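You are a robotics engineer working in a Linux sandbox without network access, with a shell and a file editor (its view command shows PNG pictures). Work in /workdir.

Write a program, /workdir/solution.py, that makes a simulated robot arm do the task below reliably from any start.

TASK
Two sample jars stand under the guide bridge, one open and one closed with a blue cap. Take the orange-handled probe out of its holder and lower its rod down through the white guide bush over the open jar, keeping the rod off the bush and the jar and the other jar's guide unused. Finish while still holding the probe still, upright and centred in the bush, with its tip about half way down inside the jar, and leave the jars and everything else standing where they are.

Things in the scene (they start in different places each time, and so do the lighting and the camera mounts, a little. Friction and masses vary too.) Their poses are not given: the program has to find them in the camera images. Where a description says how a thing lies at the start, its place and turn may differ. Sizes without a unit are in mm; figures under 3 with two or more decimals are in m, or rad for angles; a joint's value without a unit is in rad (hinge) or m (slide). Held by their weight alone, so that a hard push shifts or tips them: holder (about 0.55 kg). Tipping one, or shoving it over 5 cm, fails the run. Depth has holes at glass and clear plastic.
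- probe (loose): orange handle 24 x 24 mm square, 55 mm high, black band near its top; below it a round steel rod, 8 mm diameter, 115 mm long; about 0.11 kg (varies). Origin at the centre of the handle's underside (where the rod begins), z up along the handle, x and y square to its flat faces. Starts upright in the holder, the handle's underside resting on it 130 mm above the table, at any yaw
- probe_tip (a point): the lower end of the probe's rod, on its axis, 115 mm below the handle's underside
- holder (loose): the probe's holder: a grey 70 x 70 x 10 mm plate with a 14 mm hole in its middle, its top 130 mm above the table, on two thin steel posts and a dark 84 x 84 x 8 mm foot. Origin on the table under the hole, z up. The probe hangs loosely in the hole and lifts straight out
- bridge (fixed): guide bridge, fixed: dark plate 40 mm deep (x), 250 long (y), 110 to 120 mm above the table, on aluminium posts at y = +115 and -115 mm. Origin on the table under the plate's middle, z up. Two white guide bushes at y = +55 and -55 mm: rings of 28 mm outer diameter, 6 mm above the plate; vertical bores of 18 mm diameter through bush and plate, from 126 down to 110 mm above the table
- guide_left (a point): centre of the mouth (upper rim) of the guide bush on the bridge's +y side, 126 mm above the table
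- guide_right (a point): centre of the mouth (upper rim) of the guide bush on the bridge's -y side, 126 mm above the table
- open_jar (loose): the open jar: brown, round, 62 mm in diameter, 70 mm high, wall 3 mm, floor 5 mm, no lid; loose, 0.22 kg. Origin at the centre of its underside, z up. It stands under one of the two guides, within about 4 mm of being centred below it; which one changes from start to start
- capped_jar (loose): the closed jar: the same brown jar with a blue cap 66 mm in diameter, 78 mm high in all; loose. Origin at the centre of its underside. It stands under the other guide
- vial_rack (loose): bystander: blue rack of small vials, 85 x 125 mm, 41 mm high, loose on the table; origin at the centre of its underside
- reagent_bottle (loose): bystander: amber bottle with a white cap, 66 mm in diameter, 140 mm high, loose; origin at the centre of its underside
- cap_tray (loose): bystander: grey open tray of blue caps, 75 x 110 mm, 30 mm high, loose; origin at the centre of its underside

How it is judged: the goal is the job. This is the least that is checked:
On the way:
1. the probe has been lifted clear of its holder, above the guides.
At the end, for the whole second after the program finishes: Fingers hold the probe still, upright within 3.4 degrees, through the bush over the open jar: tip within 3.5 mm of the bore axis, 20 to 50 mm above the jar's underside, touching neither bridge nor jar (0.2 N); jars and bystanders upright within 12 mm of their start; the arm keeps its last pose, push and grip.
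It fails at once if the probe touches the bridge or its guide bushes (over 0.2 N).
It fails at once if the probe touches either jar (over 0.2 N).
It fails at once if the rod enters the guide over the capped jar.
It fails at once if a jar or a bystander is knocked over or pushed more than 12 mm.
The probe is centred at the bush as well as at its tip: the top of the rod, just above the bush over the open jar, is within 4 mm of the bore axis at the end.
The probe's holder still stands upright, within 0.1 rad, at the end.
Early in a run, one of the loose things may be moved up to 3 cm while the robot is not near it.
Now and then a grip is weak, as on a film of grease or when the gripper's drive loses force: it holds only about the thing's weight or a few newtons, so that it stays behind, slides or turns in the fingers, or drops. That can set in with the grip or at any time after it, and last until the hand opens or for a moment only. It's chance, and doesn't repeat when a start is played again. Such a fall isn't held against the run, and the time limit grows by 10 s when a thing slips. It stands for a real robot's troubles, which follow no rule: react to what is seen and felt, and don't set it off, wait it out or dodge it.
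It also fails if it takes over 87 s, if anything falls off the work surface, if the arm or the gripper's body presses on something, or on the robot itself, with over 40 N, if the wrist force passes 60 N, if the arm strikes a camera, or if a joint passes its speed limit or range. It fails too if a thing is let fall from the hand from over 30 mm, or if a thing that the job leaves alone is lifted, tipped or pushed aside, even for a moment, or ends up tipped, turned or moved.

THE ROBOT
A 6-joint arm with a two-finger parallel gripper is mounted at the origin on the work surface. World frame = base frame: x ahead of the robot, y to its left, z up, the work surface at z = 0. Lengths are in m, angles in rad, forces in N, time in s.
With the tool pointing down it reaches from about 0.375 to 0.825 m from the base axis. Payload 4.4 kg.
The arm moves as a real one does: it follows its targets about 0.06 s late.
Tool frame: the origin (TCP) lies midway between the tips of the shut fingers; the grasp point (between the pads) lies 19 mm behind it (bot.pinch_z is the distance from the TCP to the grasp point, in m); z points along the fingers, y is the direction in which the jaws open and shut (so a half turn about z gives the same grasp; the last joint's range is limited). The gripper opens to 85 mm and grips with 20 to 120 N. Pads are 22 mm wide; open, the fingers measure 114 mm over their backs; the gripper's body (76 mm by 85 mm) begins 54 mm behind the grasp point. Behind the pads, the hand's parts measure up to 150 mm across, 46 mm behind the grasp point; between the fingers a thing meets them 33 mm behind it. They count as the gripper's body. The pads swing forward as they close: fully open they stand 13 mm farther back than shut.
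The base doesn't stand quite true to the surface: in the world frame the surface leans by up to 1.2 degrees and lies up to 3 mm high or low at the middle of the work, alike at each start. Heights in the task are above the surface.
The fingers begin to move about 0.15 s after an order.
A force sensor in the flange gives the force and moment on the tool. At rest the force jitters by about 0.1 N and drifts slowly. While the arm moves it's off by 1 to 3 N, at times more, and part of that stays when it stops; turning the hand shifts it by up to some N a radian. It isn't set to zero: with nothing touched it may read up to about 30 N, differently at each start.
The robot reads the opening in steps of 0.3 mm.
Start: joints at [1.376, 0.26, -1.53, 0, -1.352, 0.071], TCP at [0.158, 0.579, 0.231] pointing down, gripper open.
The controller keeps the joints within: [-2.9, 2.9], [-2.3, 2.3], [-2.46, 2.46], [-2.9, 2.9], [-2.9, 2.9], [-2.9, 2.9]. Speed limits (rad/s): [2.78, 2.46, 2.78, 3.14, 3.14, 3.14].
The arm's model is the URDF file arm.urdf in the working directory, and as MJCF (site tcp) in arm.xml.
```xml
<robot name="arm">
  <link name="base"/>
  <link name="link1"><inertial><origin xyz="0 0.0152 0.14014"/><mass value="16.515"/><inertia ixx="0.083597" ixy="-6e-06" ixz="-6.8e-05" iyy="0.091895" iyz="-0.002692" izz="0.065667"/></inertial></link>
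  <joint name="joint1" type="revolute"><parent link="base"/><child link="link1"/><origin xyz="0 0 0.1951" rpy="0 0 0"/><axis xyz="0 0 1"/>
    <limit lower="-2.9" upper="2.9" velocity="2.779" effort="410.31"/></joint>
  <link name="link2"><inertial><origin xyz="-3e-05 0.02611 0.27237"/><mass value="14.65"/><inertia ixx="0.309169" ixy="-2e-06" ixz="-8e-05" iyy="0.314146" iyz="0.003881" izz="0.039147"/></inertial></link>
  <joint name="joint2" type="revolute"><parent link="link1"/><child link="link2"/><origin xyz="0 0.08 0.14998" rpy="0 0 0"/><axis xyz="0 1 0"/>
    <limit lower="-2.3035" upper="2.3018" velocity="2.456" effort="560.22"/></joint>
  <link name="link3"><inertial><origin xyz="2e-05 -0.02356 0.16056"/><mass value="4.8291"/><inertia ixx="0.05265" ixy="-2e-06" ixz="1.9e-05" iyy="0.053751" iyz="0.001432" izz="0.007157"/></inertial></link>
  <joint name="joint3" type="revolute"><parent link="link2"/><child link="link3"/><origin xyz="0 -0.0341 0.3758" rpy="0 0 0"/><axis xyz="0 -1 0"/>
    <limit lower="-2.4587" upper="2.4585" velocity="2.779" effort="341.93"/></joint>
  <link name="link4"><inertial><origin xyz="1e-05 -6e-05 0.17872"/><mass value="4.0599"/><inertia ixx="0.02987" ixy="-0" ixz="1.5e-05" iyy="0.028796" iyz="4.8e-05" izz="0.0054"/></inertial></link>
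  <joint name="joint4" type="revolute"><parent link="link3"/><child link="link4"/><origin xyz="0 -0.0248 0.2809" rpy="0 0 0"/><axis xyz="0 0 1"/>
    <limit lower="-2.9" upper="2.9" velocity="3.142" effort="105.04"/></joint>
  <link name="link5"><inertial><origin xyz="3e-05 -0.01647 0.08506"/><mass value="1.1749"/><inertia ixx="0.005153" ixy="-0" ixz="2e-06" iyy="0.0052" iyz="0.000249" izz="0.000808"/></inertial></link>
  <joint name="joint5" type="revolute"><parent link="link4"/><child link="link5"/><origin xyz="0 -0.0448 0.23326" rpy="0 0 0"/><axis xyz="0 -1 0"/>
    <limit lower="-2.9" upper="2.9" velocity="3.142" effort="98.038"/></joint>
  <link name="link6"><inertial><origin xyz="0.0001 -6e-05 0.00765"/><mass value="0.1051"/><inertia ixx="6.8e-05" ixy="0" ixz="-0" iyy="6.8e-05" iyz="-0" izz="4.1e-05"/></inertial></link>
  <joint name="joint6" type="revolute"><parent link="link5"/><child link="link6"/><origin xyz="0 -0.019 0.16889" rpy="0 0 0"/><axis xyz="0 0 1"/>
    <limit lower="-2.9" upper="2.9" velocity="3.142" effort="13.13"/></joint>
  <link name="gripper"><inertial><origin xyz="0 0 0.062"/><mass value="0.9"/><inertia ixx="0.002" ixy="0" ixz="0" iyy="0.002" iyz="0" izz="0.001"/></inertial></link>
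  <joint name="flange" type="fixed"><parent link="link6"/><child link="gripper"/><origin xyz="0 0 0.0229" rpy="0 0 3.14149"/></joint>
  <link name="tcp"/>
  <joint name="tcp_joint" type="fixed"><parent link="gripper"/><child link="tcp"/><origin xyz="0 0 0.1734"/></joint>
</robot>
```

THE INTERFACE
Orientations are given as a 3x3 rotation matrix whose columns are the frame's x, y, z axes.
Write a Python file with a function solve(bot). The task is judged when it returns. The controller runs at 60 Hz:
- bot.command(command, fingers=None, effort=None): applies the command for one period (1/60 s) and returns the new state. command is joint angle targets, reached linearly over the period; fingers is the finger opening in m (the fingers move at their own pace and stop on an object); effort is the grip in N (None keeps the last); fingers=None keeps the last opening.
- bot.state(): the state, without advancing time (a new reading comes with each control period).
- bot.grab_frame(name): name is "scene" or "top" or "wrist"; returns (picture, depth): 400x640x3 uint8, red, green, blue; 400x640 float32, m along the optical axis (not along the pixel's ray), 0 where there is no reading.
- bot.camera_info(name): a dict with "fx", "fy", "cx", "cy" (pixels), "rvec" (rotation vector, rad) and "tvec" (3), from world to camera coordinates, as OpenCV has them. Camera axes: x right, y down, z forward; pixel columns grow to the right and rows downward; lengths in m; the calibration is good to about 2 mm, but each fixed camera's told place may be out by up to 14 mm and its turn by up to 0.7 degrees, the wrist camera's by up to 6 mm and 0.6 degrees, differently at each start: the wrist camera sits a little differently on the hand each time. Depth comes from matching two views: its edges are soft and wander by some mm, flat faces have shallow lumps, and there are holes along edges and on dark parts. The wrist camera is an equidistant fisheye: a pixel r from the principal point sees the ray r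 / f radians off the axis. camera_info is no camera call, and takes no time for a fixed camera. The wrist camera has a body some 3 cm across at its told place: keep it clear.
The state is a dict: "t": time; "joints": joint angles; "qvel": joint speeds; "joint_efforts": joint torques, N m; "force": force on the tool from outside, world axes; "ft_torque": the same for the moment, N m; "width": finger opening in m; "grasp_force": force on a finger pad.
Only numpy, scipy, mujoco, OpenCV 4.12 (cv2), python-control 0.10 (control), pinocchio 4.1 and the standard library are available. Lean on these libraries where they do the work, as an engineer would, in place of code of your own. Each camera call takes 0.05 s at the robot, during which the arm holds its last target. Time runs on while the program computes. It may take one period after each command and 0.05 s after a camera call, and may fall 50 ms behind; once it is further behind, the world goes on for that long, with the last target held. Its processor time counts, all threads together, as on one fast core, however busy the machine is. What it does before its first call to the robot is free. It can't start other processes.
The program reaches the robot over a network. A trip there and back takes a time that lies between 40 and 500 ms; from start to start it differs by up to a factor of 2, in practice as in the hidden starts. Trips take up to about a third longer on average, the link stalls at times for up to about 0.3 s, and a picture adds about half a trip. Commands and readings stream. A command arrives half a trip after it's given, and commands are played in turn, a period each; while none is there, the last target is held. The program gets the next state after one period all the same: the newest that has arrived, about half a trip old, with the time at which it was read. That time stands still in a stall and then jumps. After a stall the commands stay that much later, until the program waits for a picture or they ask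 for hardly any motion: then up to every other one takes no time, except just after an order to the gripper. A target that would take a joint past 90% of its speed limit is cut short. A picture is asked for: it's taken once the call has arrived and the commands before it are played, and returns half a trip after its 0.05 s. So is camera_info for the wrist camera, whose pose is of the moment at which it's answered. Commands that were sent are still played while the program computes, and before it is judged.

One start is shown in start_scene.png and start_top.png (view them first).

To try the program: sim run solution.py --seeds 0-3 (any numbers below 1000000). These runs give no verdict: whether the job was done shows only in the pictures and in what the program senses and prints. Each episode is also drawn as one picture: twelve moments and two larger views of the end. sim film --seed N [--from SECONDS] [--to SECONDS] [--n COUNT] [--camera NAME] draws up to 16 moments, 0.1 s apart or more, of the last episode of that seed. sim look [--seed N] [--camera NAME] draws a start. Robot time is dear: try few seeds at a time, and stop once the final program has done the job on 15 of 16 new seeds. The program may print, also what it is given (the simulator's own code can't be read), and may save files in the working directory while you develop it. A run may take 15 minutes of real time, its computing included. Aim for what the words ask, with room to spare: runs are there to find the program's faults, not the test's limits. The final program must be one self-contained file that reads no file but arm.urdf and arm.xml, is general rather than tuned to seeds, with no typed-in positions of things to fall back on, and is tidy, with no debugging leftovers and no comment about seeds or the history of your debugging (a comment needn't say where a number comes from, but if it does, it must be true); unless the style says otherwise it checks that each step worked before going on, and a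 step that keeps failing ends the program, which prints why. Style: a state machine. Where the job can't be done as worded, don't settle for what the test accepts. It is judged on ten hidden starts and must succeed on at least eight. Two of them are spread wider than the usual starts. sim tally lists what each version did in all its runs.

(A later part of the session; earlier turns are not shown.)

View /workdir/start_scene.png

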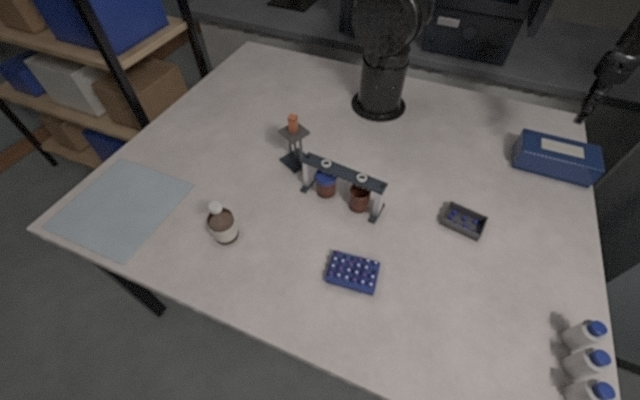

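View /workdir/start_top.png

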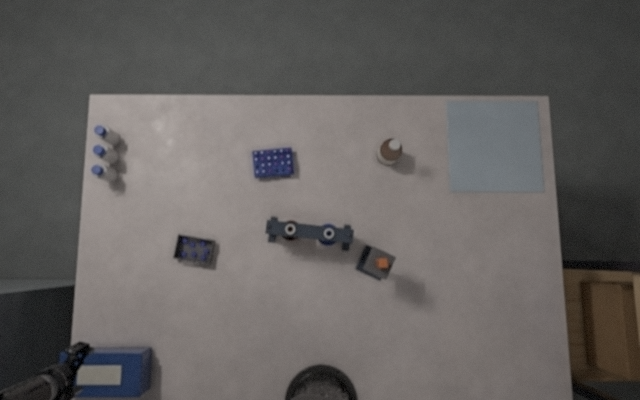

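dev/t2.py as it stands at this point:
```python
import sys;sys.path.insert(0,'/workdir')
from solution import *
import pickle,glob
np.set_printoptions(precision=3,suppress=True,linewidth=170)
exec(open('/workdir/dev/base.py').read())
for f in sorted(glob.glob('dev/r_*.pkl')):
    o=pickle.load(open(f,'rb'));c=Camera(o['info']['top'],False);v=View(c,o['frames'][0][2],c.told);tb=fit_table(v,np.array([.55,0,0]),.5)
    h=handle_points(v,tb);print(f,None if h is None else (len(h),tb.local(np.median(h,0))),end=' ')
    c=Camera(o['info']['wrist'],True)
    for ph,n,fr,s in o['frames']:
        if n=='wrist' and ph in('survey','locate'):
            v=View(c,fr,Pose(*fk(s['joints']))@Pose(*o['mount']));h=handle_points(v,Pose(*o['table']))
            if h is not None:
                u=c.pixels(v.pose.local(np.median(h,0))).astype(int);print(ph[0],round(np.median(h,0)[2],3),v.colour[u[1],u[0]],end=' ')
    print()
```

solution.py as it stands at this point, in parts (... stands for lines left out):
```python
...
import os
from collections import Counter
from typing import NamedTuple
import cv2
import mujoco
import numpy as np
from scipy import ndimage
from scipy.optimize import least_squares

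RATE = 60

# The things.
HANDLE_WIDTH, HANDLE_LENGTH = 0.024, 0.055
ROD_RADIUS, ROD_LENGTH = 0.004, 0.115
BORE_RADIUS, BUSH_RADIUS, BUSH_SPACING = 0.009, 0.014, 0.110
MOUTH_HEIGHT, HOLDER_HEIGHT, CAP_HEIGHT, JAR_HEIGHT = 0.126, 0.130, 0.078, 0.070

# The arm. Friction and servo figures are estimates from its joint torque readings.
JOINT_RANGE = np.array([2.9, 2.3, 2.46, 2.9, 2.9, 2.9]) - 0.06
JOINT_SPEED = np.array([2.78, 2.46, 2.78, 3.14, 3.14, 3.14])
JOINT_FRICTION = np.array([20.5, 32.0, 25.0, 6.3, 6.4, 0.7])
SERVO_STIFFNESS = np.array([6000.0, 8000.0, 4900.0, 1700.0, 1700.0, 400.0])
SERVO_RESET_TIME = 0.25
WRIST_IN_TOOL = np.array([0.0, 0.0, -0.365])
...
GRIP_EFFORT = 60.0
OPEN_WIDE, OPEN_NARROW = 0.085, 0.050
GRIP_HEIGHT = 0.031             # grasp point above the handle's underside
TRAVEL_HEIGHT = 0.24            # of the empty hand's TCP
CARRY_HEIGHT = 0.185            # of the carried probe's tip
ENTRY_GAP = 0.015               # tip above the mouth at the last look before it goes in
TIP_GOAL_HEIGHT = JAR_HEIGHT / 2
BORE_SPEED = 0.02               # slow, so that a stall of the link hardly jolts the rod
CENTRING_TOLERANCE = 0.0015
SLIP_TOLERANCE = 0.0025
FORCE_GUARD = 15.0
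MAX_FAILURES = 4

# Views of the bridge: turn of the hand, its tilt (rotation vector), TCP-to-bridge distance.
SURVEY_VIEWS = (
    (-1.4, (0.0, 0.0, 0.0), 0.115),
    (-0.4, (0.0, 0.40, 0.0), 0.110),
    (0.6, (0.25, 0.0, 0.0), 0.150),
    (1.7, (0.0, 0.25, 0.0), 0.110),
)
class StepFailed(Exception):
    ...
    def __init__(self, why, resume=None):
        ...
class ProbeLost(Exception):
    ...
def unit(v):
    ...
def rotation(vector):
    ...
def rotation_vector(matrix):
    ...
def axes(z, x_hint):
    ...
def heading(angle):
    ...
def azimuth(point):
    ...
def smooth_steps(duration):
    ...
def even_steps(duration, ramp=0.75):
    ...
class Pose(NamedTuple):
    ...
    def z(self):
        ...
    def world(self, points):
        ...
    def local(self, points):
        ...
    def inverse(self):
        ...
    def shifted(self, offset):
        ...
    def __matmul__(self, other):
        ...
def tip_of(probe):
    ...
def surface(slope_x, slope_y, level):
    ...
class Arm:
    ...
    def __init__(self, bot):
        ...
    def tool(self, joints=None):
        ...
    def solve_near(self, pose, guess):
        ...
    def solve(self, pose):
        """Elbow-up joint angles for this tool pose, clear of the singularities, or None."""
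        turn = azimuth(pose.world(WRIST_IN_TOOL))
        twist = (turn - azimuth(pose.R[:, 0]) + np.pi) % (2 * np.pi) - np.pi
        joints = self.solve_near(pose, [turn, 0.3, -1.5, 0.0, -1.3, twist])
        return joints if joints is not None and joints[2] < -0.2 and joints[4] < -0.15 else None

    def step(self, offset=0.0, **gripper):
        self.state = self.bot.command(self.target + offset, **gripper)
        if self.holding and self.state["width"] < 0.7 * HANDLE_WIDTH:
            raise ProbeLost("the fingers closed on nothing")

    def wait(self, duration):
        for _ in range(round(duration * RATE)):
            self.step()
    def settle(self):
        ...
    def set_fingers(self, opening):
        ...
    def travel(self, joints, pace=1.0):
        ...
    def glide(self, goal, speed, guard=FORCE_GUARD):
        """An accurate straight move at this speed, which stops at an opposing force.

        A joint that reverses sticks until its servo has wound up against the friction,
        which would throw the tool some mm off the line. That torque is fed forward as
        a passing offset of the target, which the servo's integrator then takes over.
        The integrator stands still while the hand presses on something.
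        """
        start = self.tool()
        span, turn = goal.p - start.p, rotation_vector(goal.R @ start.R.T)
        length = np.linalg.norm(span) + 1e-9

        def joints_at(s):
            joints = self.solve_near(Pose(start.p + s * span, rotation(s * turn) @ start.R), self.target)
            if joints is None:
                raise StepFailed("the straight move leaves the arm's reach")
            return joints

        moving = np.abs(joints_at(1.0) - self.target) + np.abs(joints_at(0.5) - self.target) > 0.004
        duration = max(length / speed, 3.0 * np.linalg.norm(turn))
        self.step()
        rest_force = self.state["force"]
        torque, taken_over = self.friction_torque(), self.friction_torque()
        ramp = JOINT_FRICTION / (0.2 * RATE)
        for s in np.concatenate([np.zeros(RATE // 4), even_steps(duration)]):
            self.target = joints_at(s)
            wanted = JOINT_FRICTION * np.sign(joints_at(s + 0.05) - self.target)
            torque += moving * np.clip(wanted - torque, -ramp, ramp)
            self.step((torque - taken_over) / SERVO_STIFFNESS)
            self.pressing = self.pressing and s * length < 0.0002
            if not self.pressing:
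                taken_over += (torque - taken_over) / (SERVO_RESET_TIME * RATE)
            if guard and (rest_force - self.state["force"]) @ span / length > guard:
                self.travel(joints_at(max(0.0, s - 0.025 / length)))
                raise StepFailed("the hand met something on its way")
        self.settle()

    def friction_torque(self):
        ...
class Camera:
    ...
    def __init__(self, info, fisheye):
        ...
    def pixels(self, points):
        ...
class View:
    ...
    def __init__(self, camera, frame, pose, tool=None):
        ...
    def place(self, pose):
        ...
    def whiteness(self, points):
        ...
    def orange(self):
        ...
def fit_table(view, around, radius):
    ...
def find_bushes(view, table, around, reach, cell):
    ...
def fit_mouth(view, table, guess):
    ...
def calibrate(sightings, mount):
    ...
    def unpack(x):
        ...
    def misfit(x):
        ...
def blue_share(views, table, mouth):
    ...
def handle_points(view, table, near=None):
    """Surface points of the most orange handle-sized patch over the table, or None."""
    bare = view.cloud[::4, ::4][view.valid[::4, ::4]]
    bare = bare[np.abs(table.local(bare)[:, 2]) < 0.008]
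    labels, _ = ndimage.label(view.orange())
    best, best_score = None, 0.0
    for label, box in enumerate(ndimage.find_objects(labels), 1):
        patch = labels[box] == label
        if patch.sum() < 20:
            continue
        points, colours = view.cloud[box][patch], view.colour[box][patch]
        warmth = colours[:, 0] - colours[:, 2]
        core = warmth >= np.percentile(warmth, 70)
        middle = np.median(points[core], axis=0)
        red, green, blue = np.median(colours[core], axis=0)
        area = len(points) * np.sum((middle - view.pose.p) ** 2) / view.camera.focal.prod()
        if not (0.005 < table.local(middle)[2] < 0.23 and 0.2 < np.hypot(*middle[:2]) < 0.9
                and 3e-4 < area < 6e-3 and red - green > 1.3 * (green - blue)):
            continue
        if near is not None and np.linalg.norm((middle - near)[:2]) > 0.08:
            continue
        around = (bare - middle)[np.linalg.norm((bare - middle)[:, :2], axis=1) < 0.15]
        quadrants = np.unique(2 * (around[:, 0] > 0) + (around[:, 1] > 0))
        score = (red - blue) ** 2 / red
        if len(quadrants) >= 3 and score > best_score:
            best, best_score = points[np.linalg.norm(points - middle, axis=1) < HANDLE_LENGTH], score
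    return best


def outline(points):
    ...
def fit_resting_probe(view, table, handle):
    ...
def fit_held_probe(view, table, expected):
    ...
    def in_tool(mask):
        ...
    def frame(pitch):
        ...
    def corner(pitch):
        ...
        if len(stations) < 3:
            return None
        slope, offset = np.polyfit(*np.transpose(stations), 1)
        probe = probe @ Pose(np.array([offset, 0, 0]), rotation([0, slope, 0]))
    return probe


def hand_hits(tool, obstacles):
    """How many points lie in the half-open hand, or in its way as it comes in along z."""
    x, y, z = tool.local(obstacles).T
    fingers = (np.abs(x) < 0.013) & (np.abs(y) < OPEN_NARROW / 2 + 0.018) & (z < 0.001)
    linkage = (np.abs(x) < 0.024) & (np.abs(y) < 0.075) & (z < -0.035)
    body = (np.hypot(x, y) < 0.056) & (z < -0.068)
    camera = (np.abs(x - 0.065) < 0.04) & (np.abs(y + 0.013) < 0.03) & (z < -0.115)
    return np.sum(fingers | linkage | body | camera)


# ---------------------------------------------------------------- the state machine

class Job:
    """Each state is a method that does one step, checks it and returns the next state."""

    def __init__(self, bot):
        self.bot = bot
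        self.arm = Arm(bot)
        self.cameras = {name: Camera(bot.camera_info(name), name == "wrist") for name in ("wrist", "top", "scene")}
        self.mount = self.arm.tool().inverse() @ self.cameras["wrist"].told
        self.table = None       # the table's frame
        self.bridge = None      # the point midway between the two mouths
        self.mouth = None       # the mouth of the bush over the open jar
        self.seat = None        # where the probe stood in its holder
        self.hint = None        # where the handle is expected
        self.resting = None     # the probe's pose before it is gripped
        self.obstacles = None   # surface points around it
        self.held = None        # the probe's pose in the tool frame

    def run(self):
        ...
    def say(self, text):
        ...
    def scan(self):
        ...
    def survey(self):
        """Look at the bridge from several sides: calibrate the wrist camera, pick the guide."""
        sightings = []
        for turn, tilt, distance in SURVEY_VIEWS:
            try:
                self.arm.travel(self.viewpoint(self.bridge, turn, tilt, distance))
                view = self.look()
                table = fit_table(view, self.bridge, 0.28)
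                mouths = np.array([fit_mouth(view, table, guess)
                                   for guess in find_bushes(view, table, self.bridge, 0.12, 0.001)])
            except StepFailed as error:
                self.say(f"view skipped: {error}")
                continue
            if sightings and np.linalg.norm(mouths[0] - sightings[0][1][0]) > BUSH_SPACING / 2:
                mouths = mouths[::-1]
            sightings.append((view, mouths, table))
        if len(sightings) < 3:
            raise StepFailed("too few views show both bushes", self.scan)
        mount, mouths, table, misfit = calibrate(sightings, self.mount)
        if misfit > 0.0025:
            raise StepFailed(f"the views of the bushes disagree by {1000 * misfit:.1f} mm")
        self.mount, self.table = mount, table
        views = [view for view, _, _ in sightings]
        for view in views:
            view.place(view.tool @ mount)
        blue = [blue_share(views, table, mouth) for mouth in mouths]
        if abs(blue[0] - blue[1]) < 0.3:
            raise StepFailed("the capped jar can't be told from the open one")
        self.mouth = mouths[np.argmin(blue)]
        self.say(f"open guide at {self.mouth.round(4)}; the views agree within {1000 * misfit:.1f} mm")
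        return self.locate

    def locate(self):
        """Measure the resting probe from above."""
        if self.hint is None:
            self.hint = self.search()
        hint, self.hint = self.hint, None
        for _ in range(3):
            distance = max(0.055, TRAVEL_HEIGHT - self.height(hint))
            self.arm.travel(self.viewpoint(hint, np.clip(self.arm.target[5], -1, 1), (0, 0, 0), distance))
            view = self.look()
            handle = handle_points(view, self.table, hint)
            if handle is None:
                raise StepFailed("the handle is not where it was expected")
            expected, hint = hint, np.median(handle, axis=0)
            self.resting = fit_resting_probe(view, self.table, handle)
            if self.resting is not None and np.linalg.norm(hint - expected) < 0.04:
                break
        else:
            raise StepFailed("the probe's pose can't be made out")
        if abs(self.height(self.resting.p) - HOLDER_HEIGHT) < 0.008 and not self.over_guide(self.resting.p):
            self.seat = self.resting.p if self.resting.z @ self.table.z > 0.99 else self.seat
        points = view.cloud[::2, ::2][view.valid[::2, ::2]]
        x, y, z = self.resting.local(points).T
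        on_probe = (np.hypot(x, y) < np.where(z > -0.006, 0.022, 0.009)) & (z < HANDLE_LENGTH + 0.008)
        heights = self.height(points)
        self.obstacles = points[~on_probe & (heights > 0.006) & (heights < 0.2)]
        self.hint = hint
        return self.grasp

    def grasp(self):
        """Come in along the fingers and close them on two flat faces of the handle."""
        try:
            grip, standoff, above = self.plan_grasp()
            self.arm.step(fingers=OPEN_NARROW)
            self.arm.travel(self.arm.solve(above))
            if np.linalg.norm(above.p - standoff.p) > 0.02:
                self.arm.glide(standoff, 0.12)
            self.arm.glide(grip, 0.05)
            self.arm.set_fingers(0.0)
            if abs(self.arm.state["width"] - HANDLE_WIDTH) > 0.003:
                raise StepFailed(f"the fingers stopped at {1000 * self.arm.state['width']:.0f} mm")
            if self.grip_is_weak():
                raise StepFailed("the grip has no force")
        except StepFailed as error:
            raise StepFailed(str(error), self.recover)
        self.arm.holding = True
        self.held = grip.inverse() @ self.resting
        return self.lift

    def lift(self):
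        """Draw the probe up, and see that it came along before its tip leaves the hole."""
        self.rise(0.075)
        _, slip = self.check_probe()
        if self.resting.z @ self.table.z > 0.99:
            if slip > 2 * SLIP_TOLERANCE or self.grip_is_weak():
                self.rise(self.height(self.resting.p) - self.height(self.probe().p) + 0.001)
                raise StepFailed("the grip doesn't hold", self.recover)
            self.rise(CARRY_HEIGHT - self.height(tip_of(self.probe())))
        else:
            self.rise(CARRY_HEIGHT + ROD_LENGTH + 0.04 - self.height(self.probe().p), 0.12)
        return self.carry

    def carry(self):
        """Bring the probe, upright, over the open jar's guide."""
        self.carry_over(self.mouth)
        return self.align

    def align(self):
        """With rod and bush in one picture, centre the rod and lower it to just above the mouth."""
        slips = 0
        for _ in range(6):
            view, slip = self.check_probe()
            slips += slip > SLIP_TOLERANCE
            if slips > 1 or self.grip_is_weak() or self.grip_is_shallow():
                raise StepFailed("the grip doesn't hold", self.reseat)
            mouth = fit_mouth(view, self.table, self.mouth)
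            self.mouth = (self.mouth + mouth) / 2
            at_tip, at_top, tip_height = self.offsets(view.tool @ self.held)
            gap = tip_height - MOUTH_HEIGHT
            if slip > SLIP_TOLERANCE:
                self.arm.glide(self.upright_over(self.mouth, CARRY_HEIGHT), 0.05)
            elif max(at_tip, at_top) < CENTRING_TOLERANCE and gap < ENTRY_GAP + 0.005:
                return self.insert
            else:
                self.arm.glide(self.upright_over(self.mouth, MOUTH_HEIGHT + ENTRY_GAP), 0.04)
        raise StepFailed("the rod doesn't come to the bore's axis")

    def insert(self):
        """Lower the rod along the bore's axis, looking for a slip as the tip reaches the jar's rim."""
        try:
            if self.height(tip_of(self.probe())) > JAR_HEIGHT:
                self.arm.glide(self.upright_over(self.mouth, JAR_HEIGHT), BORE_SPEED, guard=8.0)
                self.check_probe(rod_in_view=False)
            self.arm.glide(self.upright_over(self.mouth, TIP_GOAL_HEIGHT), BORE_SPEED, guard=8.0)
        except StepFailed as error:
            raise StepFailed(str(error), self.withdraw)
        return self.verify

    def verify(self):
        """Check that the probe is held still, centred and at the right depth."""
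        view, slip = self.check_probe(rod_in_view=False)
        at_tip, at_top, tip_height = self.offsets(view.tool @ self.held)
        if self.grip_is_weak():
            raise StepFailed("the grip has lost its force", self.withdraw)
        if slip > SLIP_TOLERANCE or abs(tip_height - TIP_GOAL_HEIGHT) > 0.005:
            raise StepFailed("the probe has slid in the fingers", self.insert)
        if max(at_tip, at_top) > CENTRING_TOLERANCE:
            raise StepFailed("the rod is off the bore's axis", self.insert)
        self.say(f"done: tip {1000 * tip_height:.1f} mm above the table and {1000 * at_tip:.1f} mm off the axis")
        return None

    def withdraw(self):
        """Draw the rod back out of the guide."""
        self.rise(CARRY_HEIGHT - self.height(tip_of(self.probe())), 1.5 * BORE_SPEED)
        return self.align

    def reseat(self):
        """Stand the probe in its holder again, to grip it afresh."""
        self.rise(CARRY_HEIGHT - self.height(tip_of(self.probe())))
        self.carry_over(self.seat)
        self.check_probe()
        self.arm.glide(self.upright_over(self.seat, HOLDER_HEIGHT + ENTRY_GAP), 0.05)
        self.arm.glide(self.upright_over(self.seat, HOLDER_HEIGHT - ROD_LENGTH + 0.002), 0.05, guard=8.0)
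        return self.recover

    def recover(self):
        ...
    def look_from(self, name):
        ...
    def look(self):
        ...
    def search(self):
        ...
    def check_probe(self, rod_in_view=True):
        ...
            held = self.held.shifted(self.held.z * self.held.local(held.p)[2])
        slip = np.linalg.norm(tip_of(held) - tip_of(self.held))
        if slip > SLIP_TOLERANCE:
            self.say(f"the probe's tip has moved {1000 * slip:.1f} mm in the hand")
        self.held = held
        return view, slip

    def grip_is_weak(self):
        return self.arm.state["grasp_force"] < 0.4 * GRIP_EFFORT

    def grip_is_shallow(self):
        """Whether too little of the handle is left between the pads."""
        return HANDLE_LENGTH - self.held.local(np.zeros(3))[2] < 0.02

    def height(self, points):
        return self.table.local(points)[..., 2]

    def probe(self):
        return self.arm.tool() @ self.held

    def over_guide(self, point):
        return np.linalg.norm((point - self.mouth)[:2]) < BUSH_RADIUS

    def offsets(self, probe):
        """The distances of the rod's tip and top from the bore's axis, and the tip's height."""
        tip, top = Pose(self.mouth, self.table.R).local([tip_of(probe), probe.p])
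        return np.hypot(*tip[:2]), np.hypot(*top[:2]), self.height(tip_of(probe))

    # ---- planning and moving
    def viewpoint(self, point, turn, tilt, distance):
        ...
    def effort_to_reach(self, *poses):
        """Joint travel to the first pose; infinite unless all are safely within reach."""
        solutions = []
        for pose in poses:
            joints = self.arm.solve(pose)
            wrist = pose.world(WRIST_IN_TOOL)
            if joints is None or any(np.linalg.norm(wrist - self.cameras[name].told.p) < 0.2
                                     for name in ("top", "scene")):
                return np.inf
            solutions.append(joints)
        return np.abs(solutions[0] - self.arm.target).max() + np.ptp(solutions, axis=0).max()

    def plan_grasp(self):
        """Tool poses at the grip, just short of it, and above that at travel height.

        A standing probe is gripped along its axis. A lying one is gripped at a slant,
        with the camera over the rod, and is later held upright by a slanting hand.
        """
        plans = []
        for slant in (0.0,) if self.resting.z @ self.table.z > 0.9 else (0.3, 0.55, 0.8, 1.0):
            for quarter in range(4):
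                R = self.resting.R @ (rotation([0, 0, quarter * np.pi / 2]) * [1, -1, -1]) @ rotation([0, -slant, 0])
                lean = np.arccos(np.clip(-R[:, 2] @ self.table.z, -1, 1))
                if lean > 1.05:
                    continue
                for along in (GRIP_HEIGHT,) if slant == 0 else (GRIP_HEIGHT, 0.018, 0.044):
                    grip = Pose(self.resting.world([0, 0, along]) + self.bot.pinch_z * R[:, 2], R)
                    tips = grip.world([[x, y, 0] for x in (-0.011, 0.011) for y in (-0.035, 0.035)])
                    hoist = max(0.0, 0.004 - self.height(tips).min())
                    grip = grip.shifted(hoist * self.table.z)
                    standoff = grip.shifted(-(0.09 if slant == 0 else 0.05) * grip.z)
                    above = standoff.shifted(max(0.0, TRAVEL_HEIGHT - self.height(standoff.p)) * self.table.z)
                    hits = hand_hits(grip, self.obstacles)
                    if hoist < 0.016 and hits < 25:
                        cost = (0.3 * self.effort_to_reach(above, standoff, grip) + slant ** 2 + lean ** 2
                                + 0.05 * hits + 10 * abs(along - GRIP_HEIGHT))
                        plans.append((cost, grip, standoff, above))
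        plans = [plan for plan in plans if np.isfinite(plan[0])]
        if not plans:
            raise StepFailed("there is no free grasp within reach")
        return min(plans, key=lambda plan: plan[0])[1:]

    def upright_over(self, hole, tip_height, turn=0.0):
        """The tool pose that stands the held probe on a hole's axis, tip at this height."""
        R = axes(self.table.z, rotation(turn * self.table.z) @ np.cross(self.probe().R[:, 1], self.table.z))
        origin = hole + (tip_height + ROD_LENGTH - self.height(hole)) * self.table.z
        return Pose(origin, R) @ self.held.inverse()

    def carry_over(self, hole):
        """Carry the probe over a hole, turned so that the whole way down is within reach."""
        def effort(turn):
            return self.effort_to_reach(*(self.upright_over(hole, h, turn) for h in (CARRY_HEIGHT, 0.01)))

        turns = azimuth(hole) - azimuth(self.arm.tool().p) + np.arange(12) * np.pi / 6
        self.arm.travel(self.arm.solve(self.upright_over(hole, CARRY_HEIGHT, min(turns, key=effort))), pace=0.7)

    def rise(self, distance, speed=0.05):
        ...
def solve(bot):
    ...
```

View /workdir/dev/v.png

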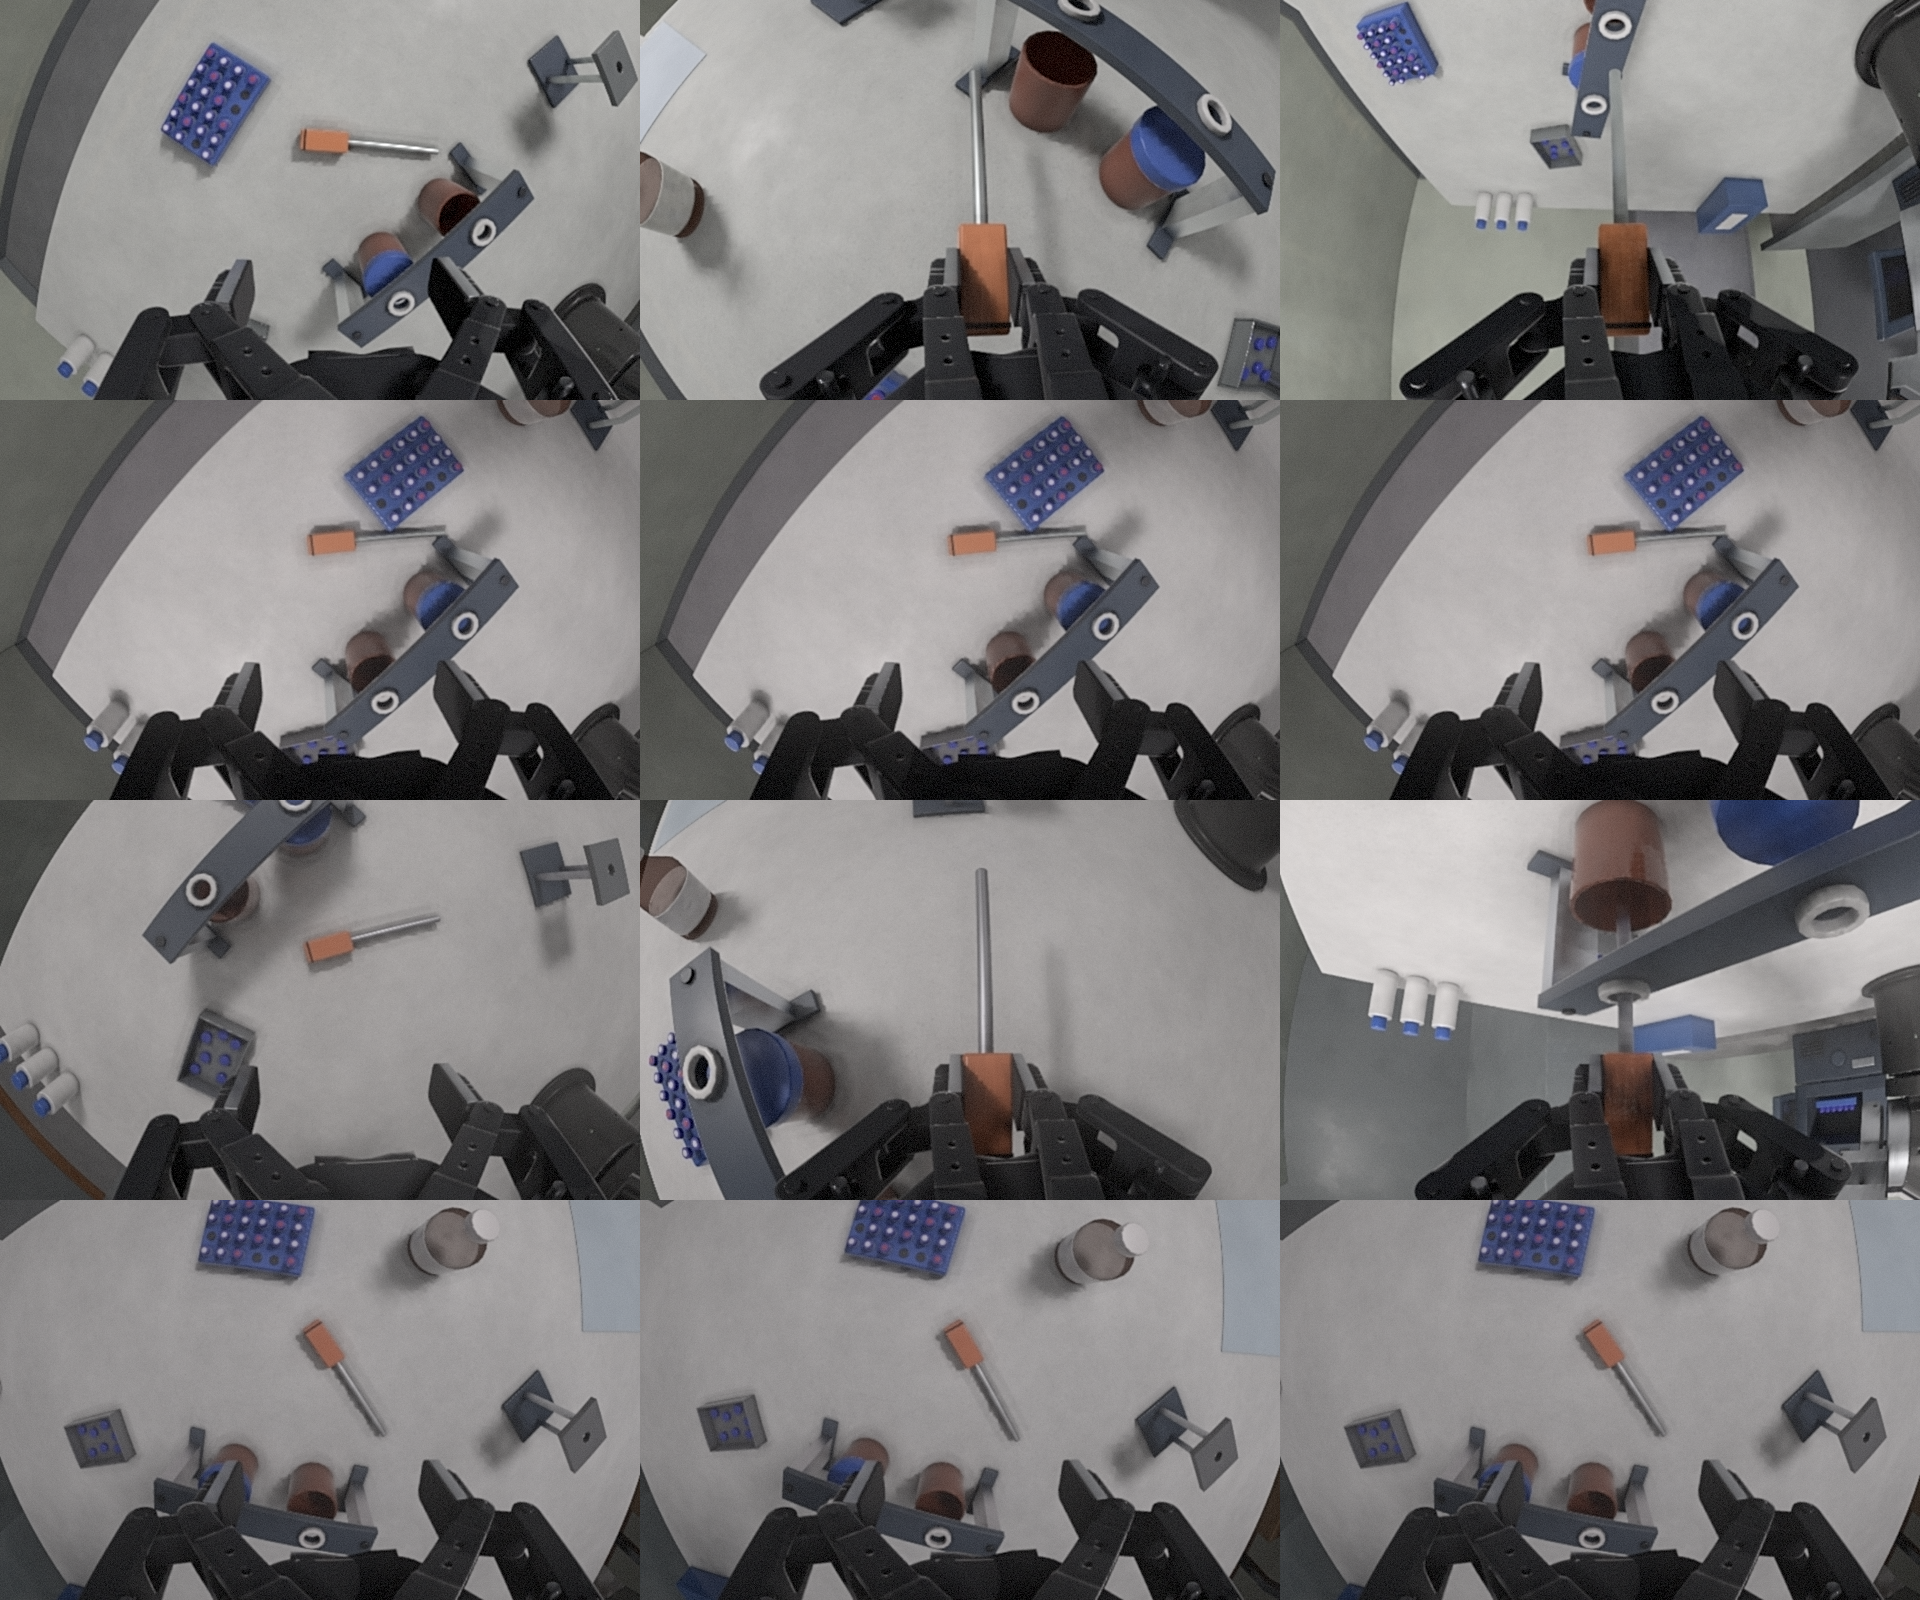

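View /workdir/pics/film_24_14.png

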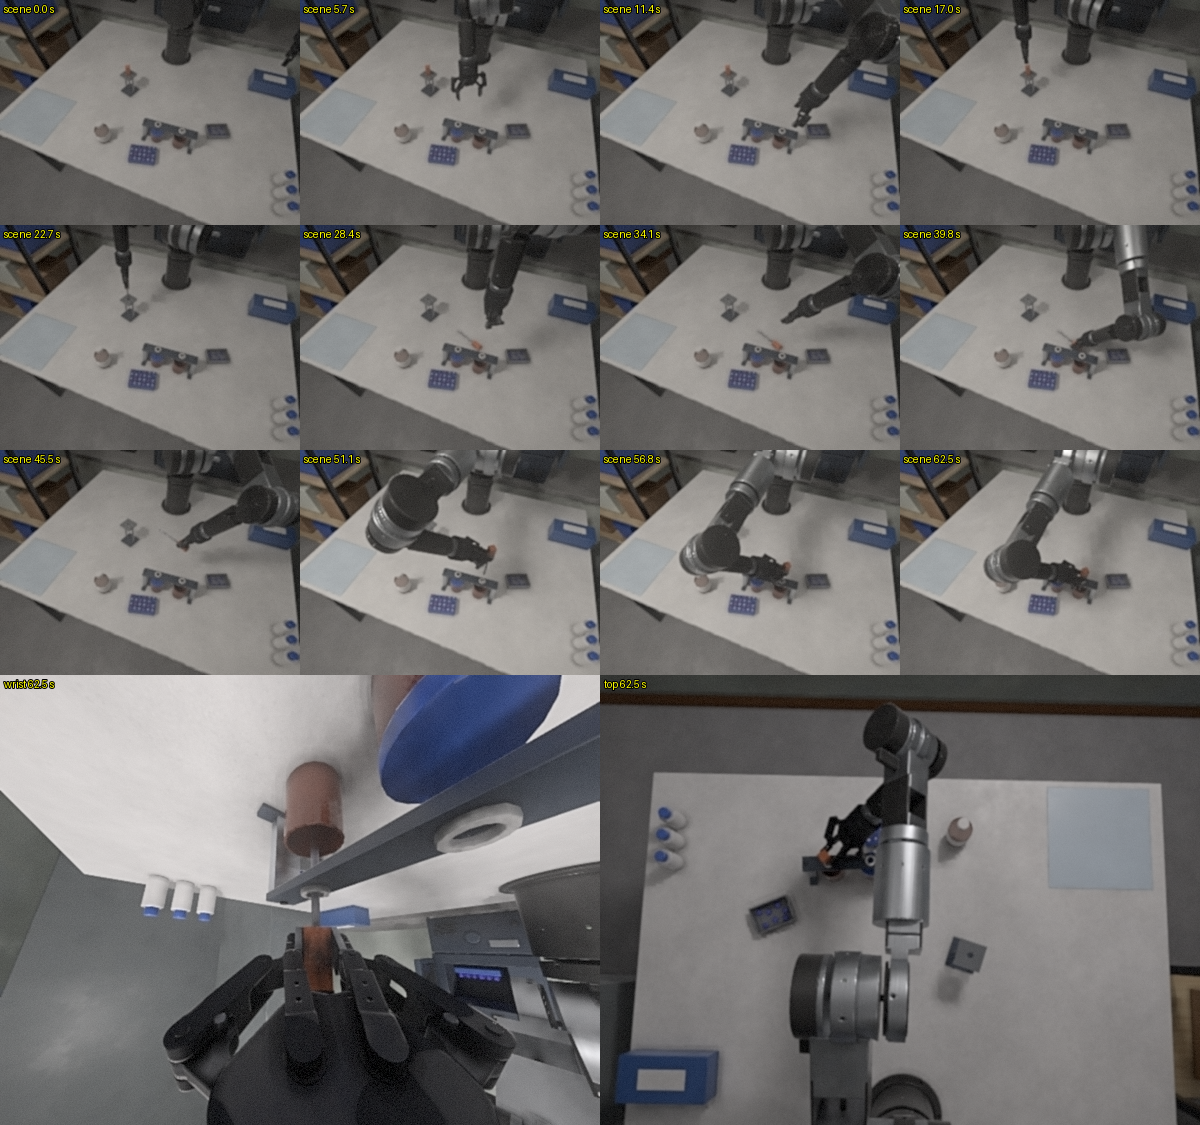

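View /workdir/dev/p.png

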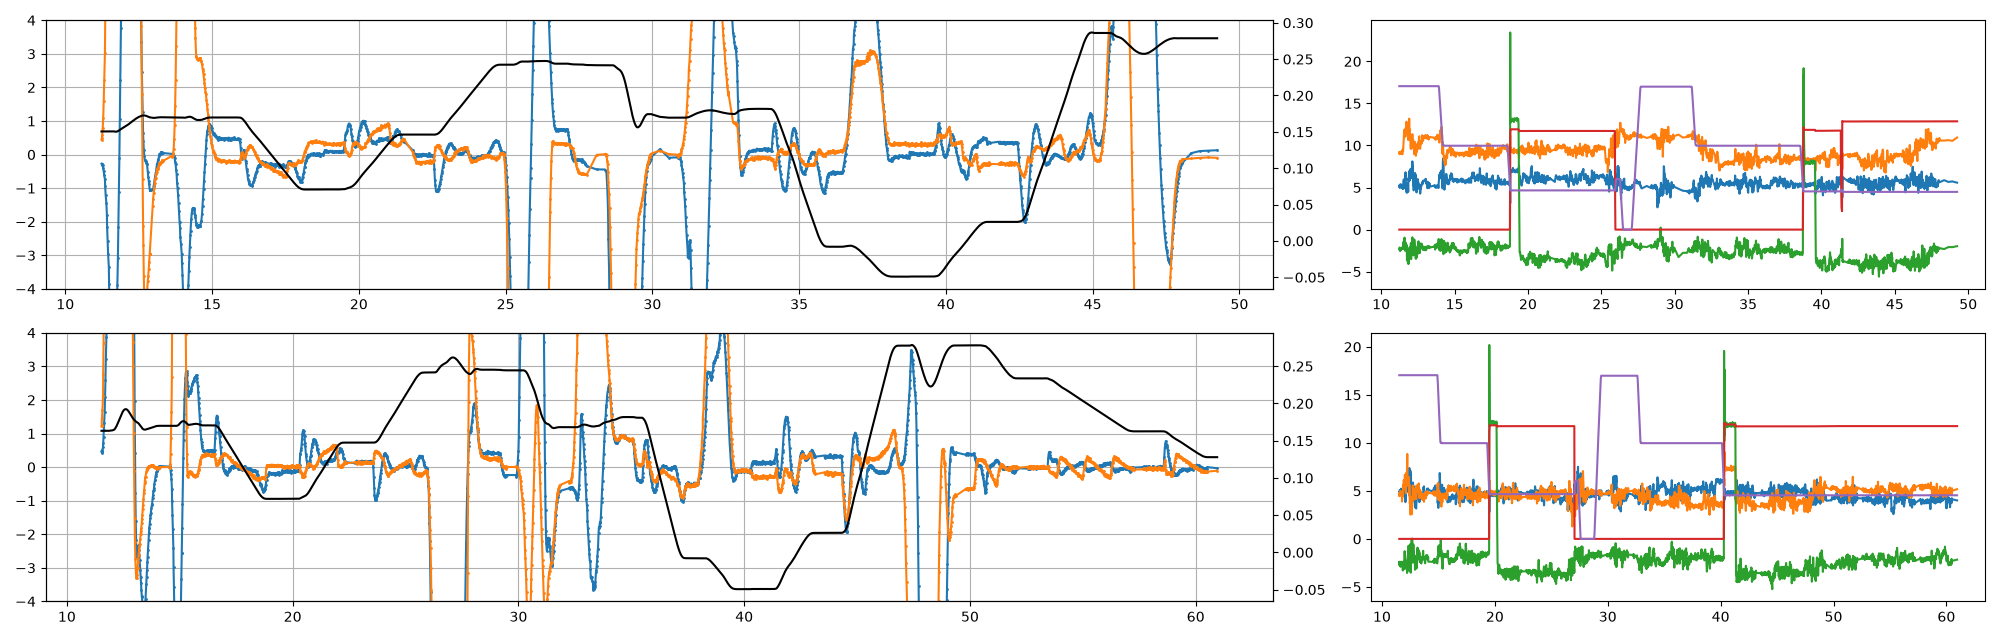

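```bash
cd /workdir; python - <<'E'
s=open('solution.py').read()
def R(a,b):
    global s
    assert a in s,a
    s=s.replace(a,b)
def between(a,b,new):
    global s
    i=s.index(a);j=s.index(b,i);s=s[:i]+new+s[j:]
between('''        turn = azimuth(pose.world(WRIST_IN_TOOL))''','''    def step(''','''        wrist = pose.world(WRIST_IN_TOOL)
        hanging = axes(np.array([0.0, 0.0, -1.0]), heading(azimuth(wrist)))
        joints = self.solve_near(Pose(wrist - hanging @ WRIST_IN_TOOL, hanging),
                                 [azimuth(wrist), 0.3, -1.5, 0.0, -1.3, 0.0])
        if joints is None:
            return None
        # With the wrist in its place, the last three joints follow as Euler angles.
        joints[3:] = 0.0
        R = self.tool(joints).R.T @ pose.R
        joints[3:] = np.arctan2(R[1, 2], R[0, 2]), -np.arccos(np.clip(R[2, 2], -1, 1)), np.arctan2(R[2, 1], -R[2, 0])
        joints = self.solve_near(pose, joints)
        return joints if joints is not None and joints[2] < -0.2 and -2.3 < joints[4] < -0.2 else None

''')
R('''            raise ProbeLost("the fingers closed on nothing")
''','''            raise ProbeLost("the fingers closed on nothing")

    def grip_is_weak(self):
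        return self.state["grasp_force"] < 0.5 * GRIP_EFFORT
''')
between("    def grip_is_weak(self):\n        return self.arm","    def height(",'''    def grip_is_shallow(self):
        """Whether the handle has slid out from under the middle of the pads."""
        return self.held.local([0, 0, -self.bot.pinch_z])[2] > HANDLE_LENGTH

''')
s=s.replace("self.grip_is_weak()","self.arm.grip_is_weak()")
R('''at this speed, which stops at an opposing force.
''','''at this speed.

        With a guard it stops at an opposing force of that size, or if the grip falters.
''')
R('''        rest_force = self.state["force"]
''','''        rest_force, firm = self.state["force"], self.holding and not self.grip_is_weak()
''')
R('''                self.travel(joints_at(max(0.0, s - 0.025 / length)))
                raise StepFailed("the hand met something on its way")
''','''                self.travel(np.array(self.state["joints"]), pace=2.0)
                raise StepFailed("the hand met something on its way")
            if guard and firm and self.grip_is_weak():
                self.settle()
                raise StepFailed("the grip faltered")
''')
# colour test against the table's own colour
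R('''    bare = view.cloud[::4, ::4][view.valid[::4, ::4]]
    bare = bare[np.abs(table.local(bare)[:, 2]) < 0.008]
''','''    on_table = view.valid[::4, ::4] & (np.abs(table.local(view.cloud[::4, ::4])[..., 2]) < 0.008)
    if not on_table.any():
        return None
    bare, white = view.cloud[::4, ::4][on_table], np.median(view.colour[::4, ::4][on_table], axis=0)
''')
R("np.median(colours[core], axis=0)\n","np.median(colours[core], axis=0) / white\n")
R("and red - green > 1.3 * (green - blue)):","and red > 0.45 and red - green > 1.3 * (green - blue)):")
between("def hand_hits","# ---------------------------------------------------------------- the state",'''def find_holder_hole(points, table, probe):
    """The middle of the holder's plate if the probe stands on it, else None."""
    points = table.local(points)
    plate = points[(np.abs(points[:, 2] - HOLDER_HEIGHT) < 0.0025)
                   & (np.linalg.norm(points - table.local(probe.p), axis=1) < 0.054)]
    if len(plate) < 100:
        return None
    centre, _, size = outline(plate)
    return table.world([*centre, HOLDER_HEIGHT]) if np.abs(size - HOLDER_WIDTH).max() < 0.006 else None


def hand_hits(tool, obstacles, margin=0.0):
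    """How many points lie in the half-open hand, the camera or the wrist, or behind them."""
    x, y, z = (tool.local(obstacles) - [0, 0, margin]).T
    fingers = (np.abs(x) < 0.013) & (np.abs(y) < OPEN_NARROW / 2 + 0.018) & (z < 0.001 - margin)
    linkage = (np.abs(x) < 0.024) & (np.abs(y) < 0.075 + margin) & (z < -0.035)
    body = (np.abs(x) < 0.043) & (np.abs(y) < 0.055 + margin) & (z < -0.068)
    camera = (np.abs(x - 0.065) < 0.04 + margin) & (np.abs(y + 0.013) < 0.03 + margin) & (z < -0.115) & (z > -0.25)
    wrist = (np.hypot(x, y) < np.where(z < -0.28, 0.12, 0.06) + margin) & (z < -0.16)
    return np.sum(fingers | linkage | body | camera | wrist)


''')
R("BORE_RADIUS, BUSH_RADIUS","HOLDER_WIDTH = 0.070\nBORE_RADIUS, BUSH_RADIUS")
R("# where the probe stood in its holder","# the mouth of the holder's hole")
R("        self.obstacles = None   # surface points around it\n","        self.obstacles = None   # surface points of the other things around it\n        self.scenery = None     # surface points of the things around the bridge\n")
R('''        self.mouth = mouths[np.argmin(blue)]
''','''        self.mouth = mouths[np.argmin(blue)]
        self.scenery = np.concatenate([self.things_in(view)[::3] for view in views])
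''')
between("        if abs(self.height(self.resting.p) - HOLDER_HEIGHT)","        self.hint = hint\n",'''        points = self.things_in(view)
        hole = find_holder_hole(points, self.table, self.resting)
        if hole is not None or self.seat is None:
            self.seat = self.resting.p if hole is None else hole
        x, y, z = self.resting.local(points).T
        on_probe = (np.hypot(x, y) < np.where(z > -0.006, 0.022, 0.009)) & (z < HANDLE_LENGTH + 0.008)
        self.obstacles = points[~on_probe]
''')
between('''        self.rise(0.075)''','''    def carry(''','''        standing = self.resting.z @ self.table.z > 0.99
        if standing and np.linalg.norm(self.resting.p - self.mouth) < BORE_RADIUS:
            return self.insert      # it dropped into the right guide and only needs raising
        self.rise(0.075)
        _, slip = self.check_probe()
        if not standing:
            self.rise(CARRY_HEIGHT + ROD_LENGTH + 0.04 - self.height(self.probe().p), 0.12)
        elif slip > 2 * SLIP_TOLERANCE or self.arm.grip_is_weak():
            self.rise(self.height(self.resting.p) - self.height(self.probe().p) + 0.002)
            raise StepFailed("the grip doesn't hold", self.recover)
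        else:
            self.rise(CARRY_HEIGHT - self.height(tip_of(self.probe())))
        return self.carry

''')
R("self.rise(0.075)","self.rise(self.height(self.resting.p) + 0.075 - self.height(self.probe().p))")
R('''            mouth = fit_mouth(view, self.table, self.mouth)
            self.mouth = (self.mouth + mouth) / 2
''','''            if unit(view.pose.p - self.mouth) @ self.table.z > 0.85:    # a slanting view blurs the ring
                self.mouth = (self.mouth + fit_mouth(view, self.table, self.mouth)) / 2
''')
between('''            gap = tip_height''','''        raise StepFailed("the rod doesn't''','''            gap, centred = tip_height - MOUTH_HEIGHT, max(at_tip, at_top) < CENTRING_TOLERANCE
            if centred and gap < ENTRY_GAP + 0.005 and slip < SLIP_TOLERANCE:
                return self.insert
            if gap < ENTRY_GAP / 2:
                self.rise(ENTRY_GAP - gap, BORE_SPEED)
            self.arm.glide(self.upright_over(self.mouth, MOUTH_HEIGHT + ENTRY_GAP), 0.04)
''')
between("    def insert(","    def reseat(",'''    def insert(self):
        """Move the rod along the bore's axis: first to the jar's rim, then to its final depth."""
        outside = self.height(tip_of(self.probe())) > JAR_HEIGHT + 0.01
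        goal = self.upright_over(self.mouth, JAR_HEIGHT if outside else TIP_GOAL_HEIGHT)
        try:
            self.arm.glide(goal, BORE_SPEED, guard=ROD_FORCE_GUARD)
        except StepFailed as error:
            raise StepFailed(str(error), self.verify)
        return self.verify

    def verify(self):
        """Check that the probe is held still, centred and at the right depth."""
        view, slip = self.check_probe(rod_in_view=False)
        if slip > SLIP_TOLERANCE or self.arm.grip_is_weak():
            view, slip = self.check_probe(rod_in_view=False)
            if slip > 0.0005 or self.grip_is_shallow():
                raise StepFailed("the probe is sliding out of the fingers", self.reseat)
        at_tip, at_top, tip_height = self.offsets(view.tool @ self.held)
        if tip_height > TIP_GOAL_HEIGHT + 0.004:
            return self.insert
        if tip_height < TIP_GOAL_HEIGHT - 0.004:
            raise StepFailed("the tip is too deep", self.insert)
        if max(at_tip, at_top) > CENTRING_TOLERANCE:
            raise StepFailed("the rod is off the bore's axis", self.insert)
        self.say(f"done: tip {1000 * tip_height:.1f} mm above the table and {1000 * at_tip:.1f} mm off the axis")
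        return None

''')
R('''afresh."""
        self.rise(CARRY_HEIGHT - self.height(tip_of(self.probe())))''','''afresh."""
        self.check_probe(rod_in_view=False)
        self.rise(CARRY_HEIGHT - self.height(tip_of(self.probe())), 1.5 * BORE_SPEED)''')
R("0.05, guard=8.0)","0.04, guard=ROD_FORCE_GUARD)")
R("FORCE_GUARD = 15.0","FORCE_GUARD, ROD_FORCE_GUARD = 15.0, 8.0")
between("    def over_guide","    def offsets",'''    def things_in(self, view):
        """Surface points of what stands on the table."""
        points = view.cloud[::2, ::2][view.valid[::2, ::2] & (view.depth[::2, ::2] < 0.7)]
        heights = self.height(points)
        return points[(heights > 0.006) & (heights < 0.15)]

''')
R("(0.3, 0.55, 0.8, 1.0):","(0.3, 0.55, 0.8, 1.0, 1.2, 1.4):")
between('''        """Carry the probe over a hole''','''    def rise''','''        """Carry the probe over a hole, turned so that the way there and down is free."""
        plans = []
        for turn in azimuth(hole) - azimuth(self.arm.tool().p) + np.arange(18) * np.pi / 9:
            high, low = (self.upright_over(hole, h, turn) for h in (CARRY_HEIGHT, tip_height))
            cost = self.effort_to_reach(high, low)
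            if np.isfinite(cost):
                joints = self.arm.solve(high)
                way = np.linspace(self.arm.target, joints, 9)
                dip = CARRY_HEIGHT - min(self.height(tip_of(self.arm.tool(q) @ self.held)) for q in way)
                cost += 200 * max(0.0, dip - 0.02) + 0.2 * hand_hits(low, self.scenery, 0.012)
                plans.append((cost, joints))
        if not plans:
            raise StepFailed("the probe can't be held upright there")
        self.arm.travel(min(plans, key=lambda plan: plan[0])[1], pace=0.6)

''')
R("def carry_over(self, hole):","def carry_over(self, hole, tip_height):")
R("self.carry_over(self.mouth)","self.carry_over(self.mouth, TIP_GOAL_HEIGHT)")
R("self.carry_over(self.seat)","self.carry_over(self.seat, HOLDER_HEIGHT - ROD_LENGTH)")
open('solution.py','w').write(s)
E
cat > dev/t3.py <<'E'
import sys;sys.path.insert(0,'/workdir')
from solution import *
import pickle,glob,time
np.set_printoptions(precision=3,suppress=True,linewidth=170)
for f in sorted(glob.glob('dev/r_*.pkl')):
    o=pickle.load(open(f,'rb'))
    class B:
        state=lambda s:o['frames'][0][3];camera_info=lambda s,n:o['info'][n];pinch_z=.0187;grab_frame=lambda s,n:o['frames'][0][2]
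    j=Job(B());j.scan();j.mount=Pose(*o['mount']);j.table=Pose(*o['table']);j.mouth=o['mouth']
    def V(x):
        T=j.arm.tool(x[3]['joints']);return View(j.cameras['wrist'],x[2],T@j.mount,T)
    j.scenery=np.concatenate([j.things_in(V(x))[::3] for x in o['frames'] if x[0]=='survey'])
    x=[x for x in o['frames'] if x[0]=='locate' and x[1]=='wrist'][-1];v=V(x);j.look=lambda:v
    def tr(q,pace=1):j.arm.target=q
    j.arm.travel=tr;h0=j.hint;j.hint=np.median(handle_points(v,j.table),0);j.locate();t=time.time()
    try:
        g,so,ab=j.plan_grasp();q=j.arm.solve(g);j.held=g.inverse()@j.resting;j.arm.target=j.arm.solve(g.shifted([0,0,(.3 if j.resting.z[2]>.9 else .34)-j.resting.p[2]]));j.carry()
        print(f,h0,(j.seat-j.resting.p)*1e3,j.held.z,q,j.arm.target,hand_hits(j.upright_over(j.mouth,.035),j.scenery,.012),round(time.time()-t,2))
    except Exception as e:print(f,j.resting.p,j.resting.z,repr(e))
E
python dev/t3.py
```

```text
dev/r_11345.pkl [ 0.461 -0.244  0.128] [-0.003 -0.007  1.   ] StepFailed('there is no free grasp within reach')
dev/r_13099.pkl [0.535 0.137 0.014] [0.409 0.912 0.014] StepFailed('there is no free grasp within reach')
dev/r_22688.pkl [ 0.432 -0.297  0.128] [-0.004 -0.007  1.   ] StepFailed('there is no free grasp within reach')
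dev/r_24393.pkl [ 0.574 -0.297  0.129] [-0.003 -0.007  1.   ] StepFailed('there is no free grasp within reach')
dev/r_25646.pkl [ 0.455 -0.113  0.129] [-0.004 -0.007  1.   ] StepFailed('there is no free grasp within reach')
dev/r_26507.pkl [0.63  0.042 0.014] [0.828 0.56  0.01 ] StepFailed('there is no free grasp within reach')
dev/r_32511.pkl [ 0.571 -0.292  0.129] [-0.004 -0.007  1.   ] StepFailed('there is no free grasp within reach')
dev/r_3359.pkl [ 0.563 -0.336  0.128] [-0.004 -0.007  1.   ] StepFailed('there is no free grasp within reach')
dev/r_36782.pkl [ 0.637 -0.25   0.129] [-0.004 -0.007  1.   ] StepFailed('there is no free grasp within reach')
dev/r_37577.pkl [0.612 0.001 0.013] [0.889 0.457 0.011] StepFailed('there is no free grasp within reach')
dev/r_43576.pkl [ 0.456 -0.184  0.129] [-0.004 -0.007  1.   ] StepFailed('there is no free grasp within reach')
dev/r_4393.pkl [ 0.429 -0.322  0.127] [-0.004 -0.007  1.   ] StepFailed('there is no free grasp within reach')
dev/r_45140.pkl [0.742 0.177 0.016] [0.581 0.814 0.015] StepFailed('there is no free grasp within reach')
dev/r_46840.pkl [ 0.365 -0.381  0.127] [-0.003 -0.007  1.   ] StepFailed('there is no free grasp within reach')
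dev/r_55352.pkl [ 0.535 -0.364  0.127] [-0.004 -0.007  1.   ] StepFailed('there is no free grasp within reach')
dev/r_8086.pkl [ 0.491 -0.221  0.128] [-0.005 -0.007  1.   ] StepFailed('there is no free grasp within reach')
```

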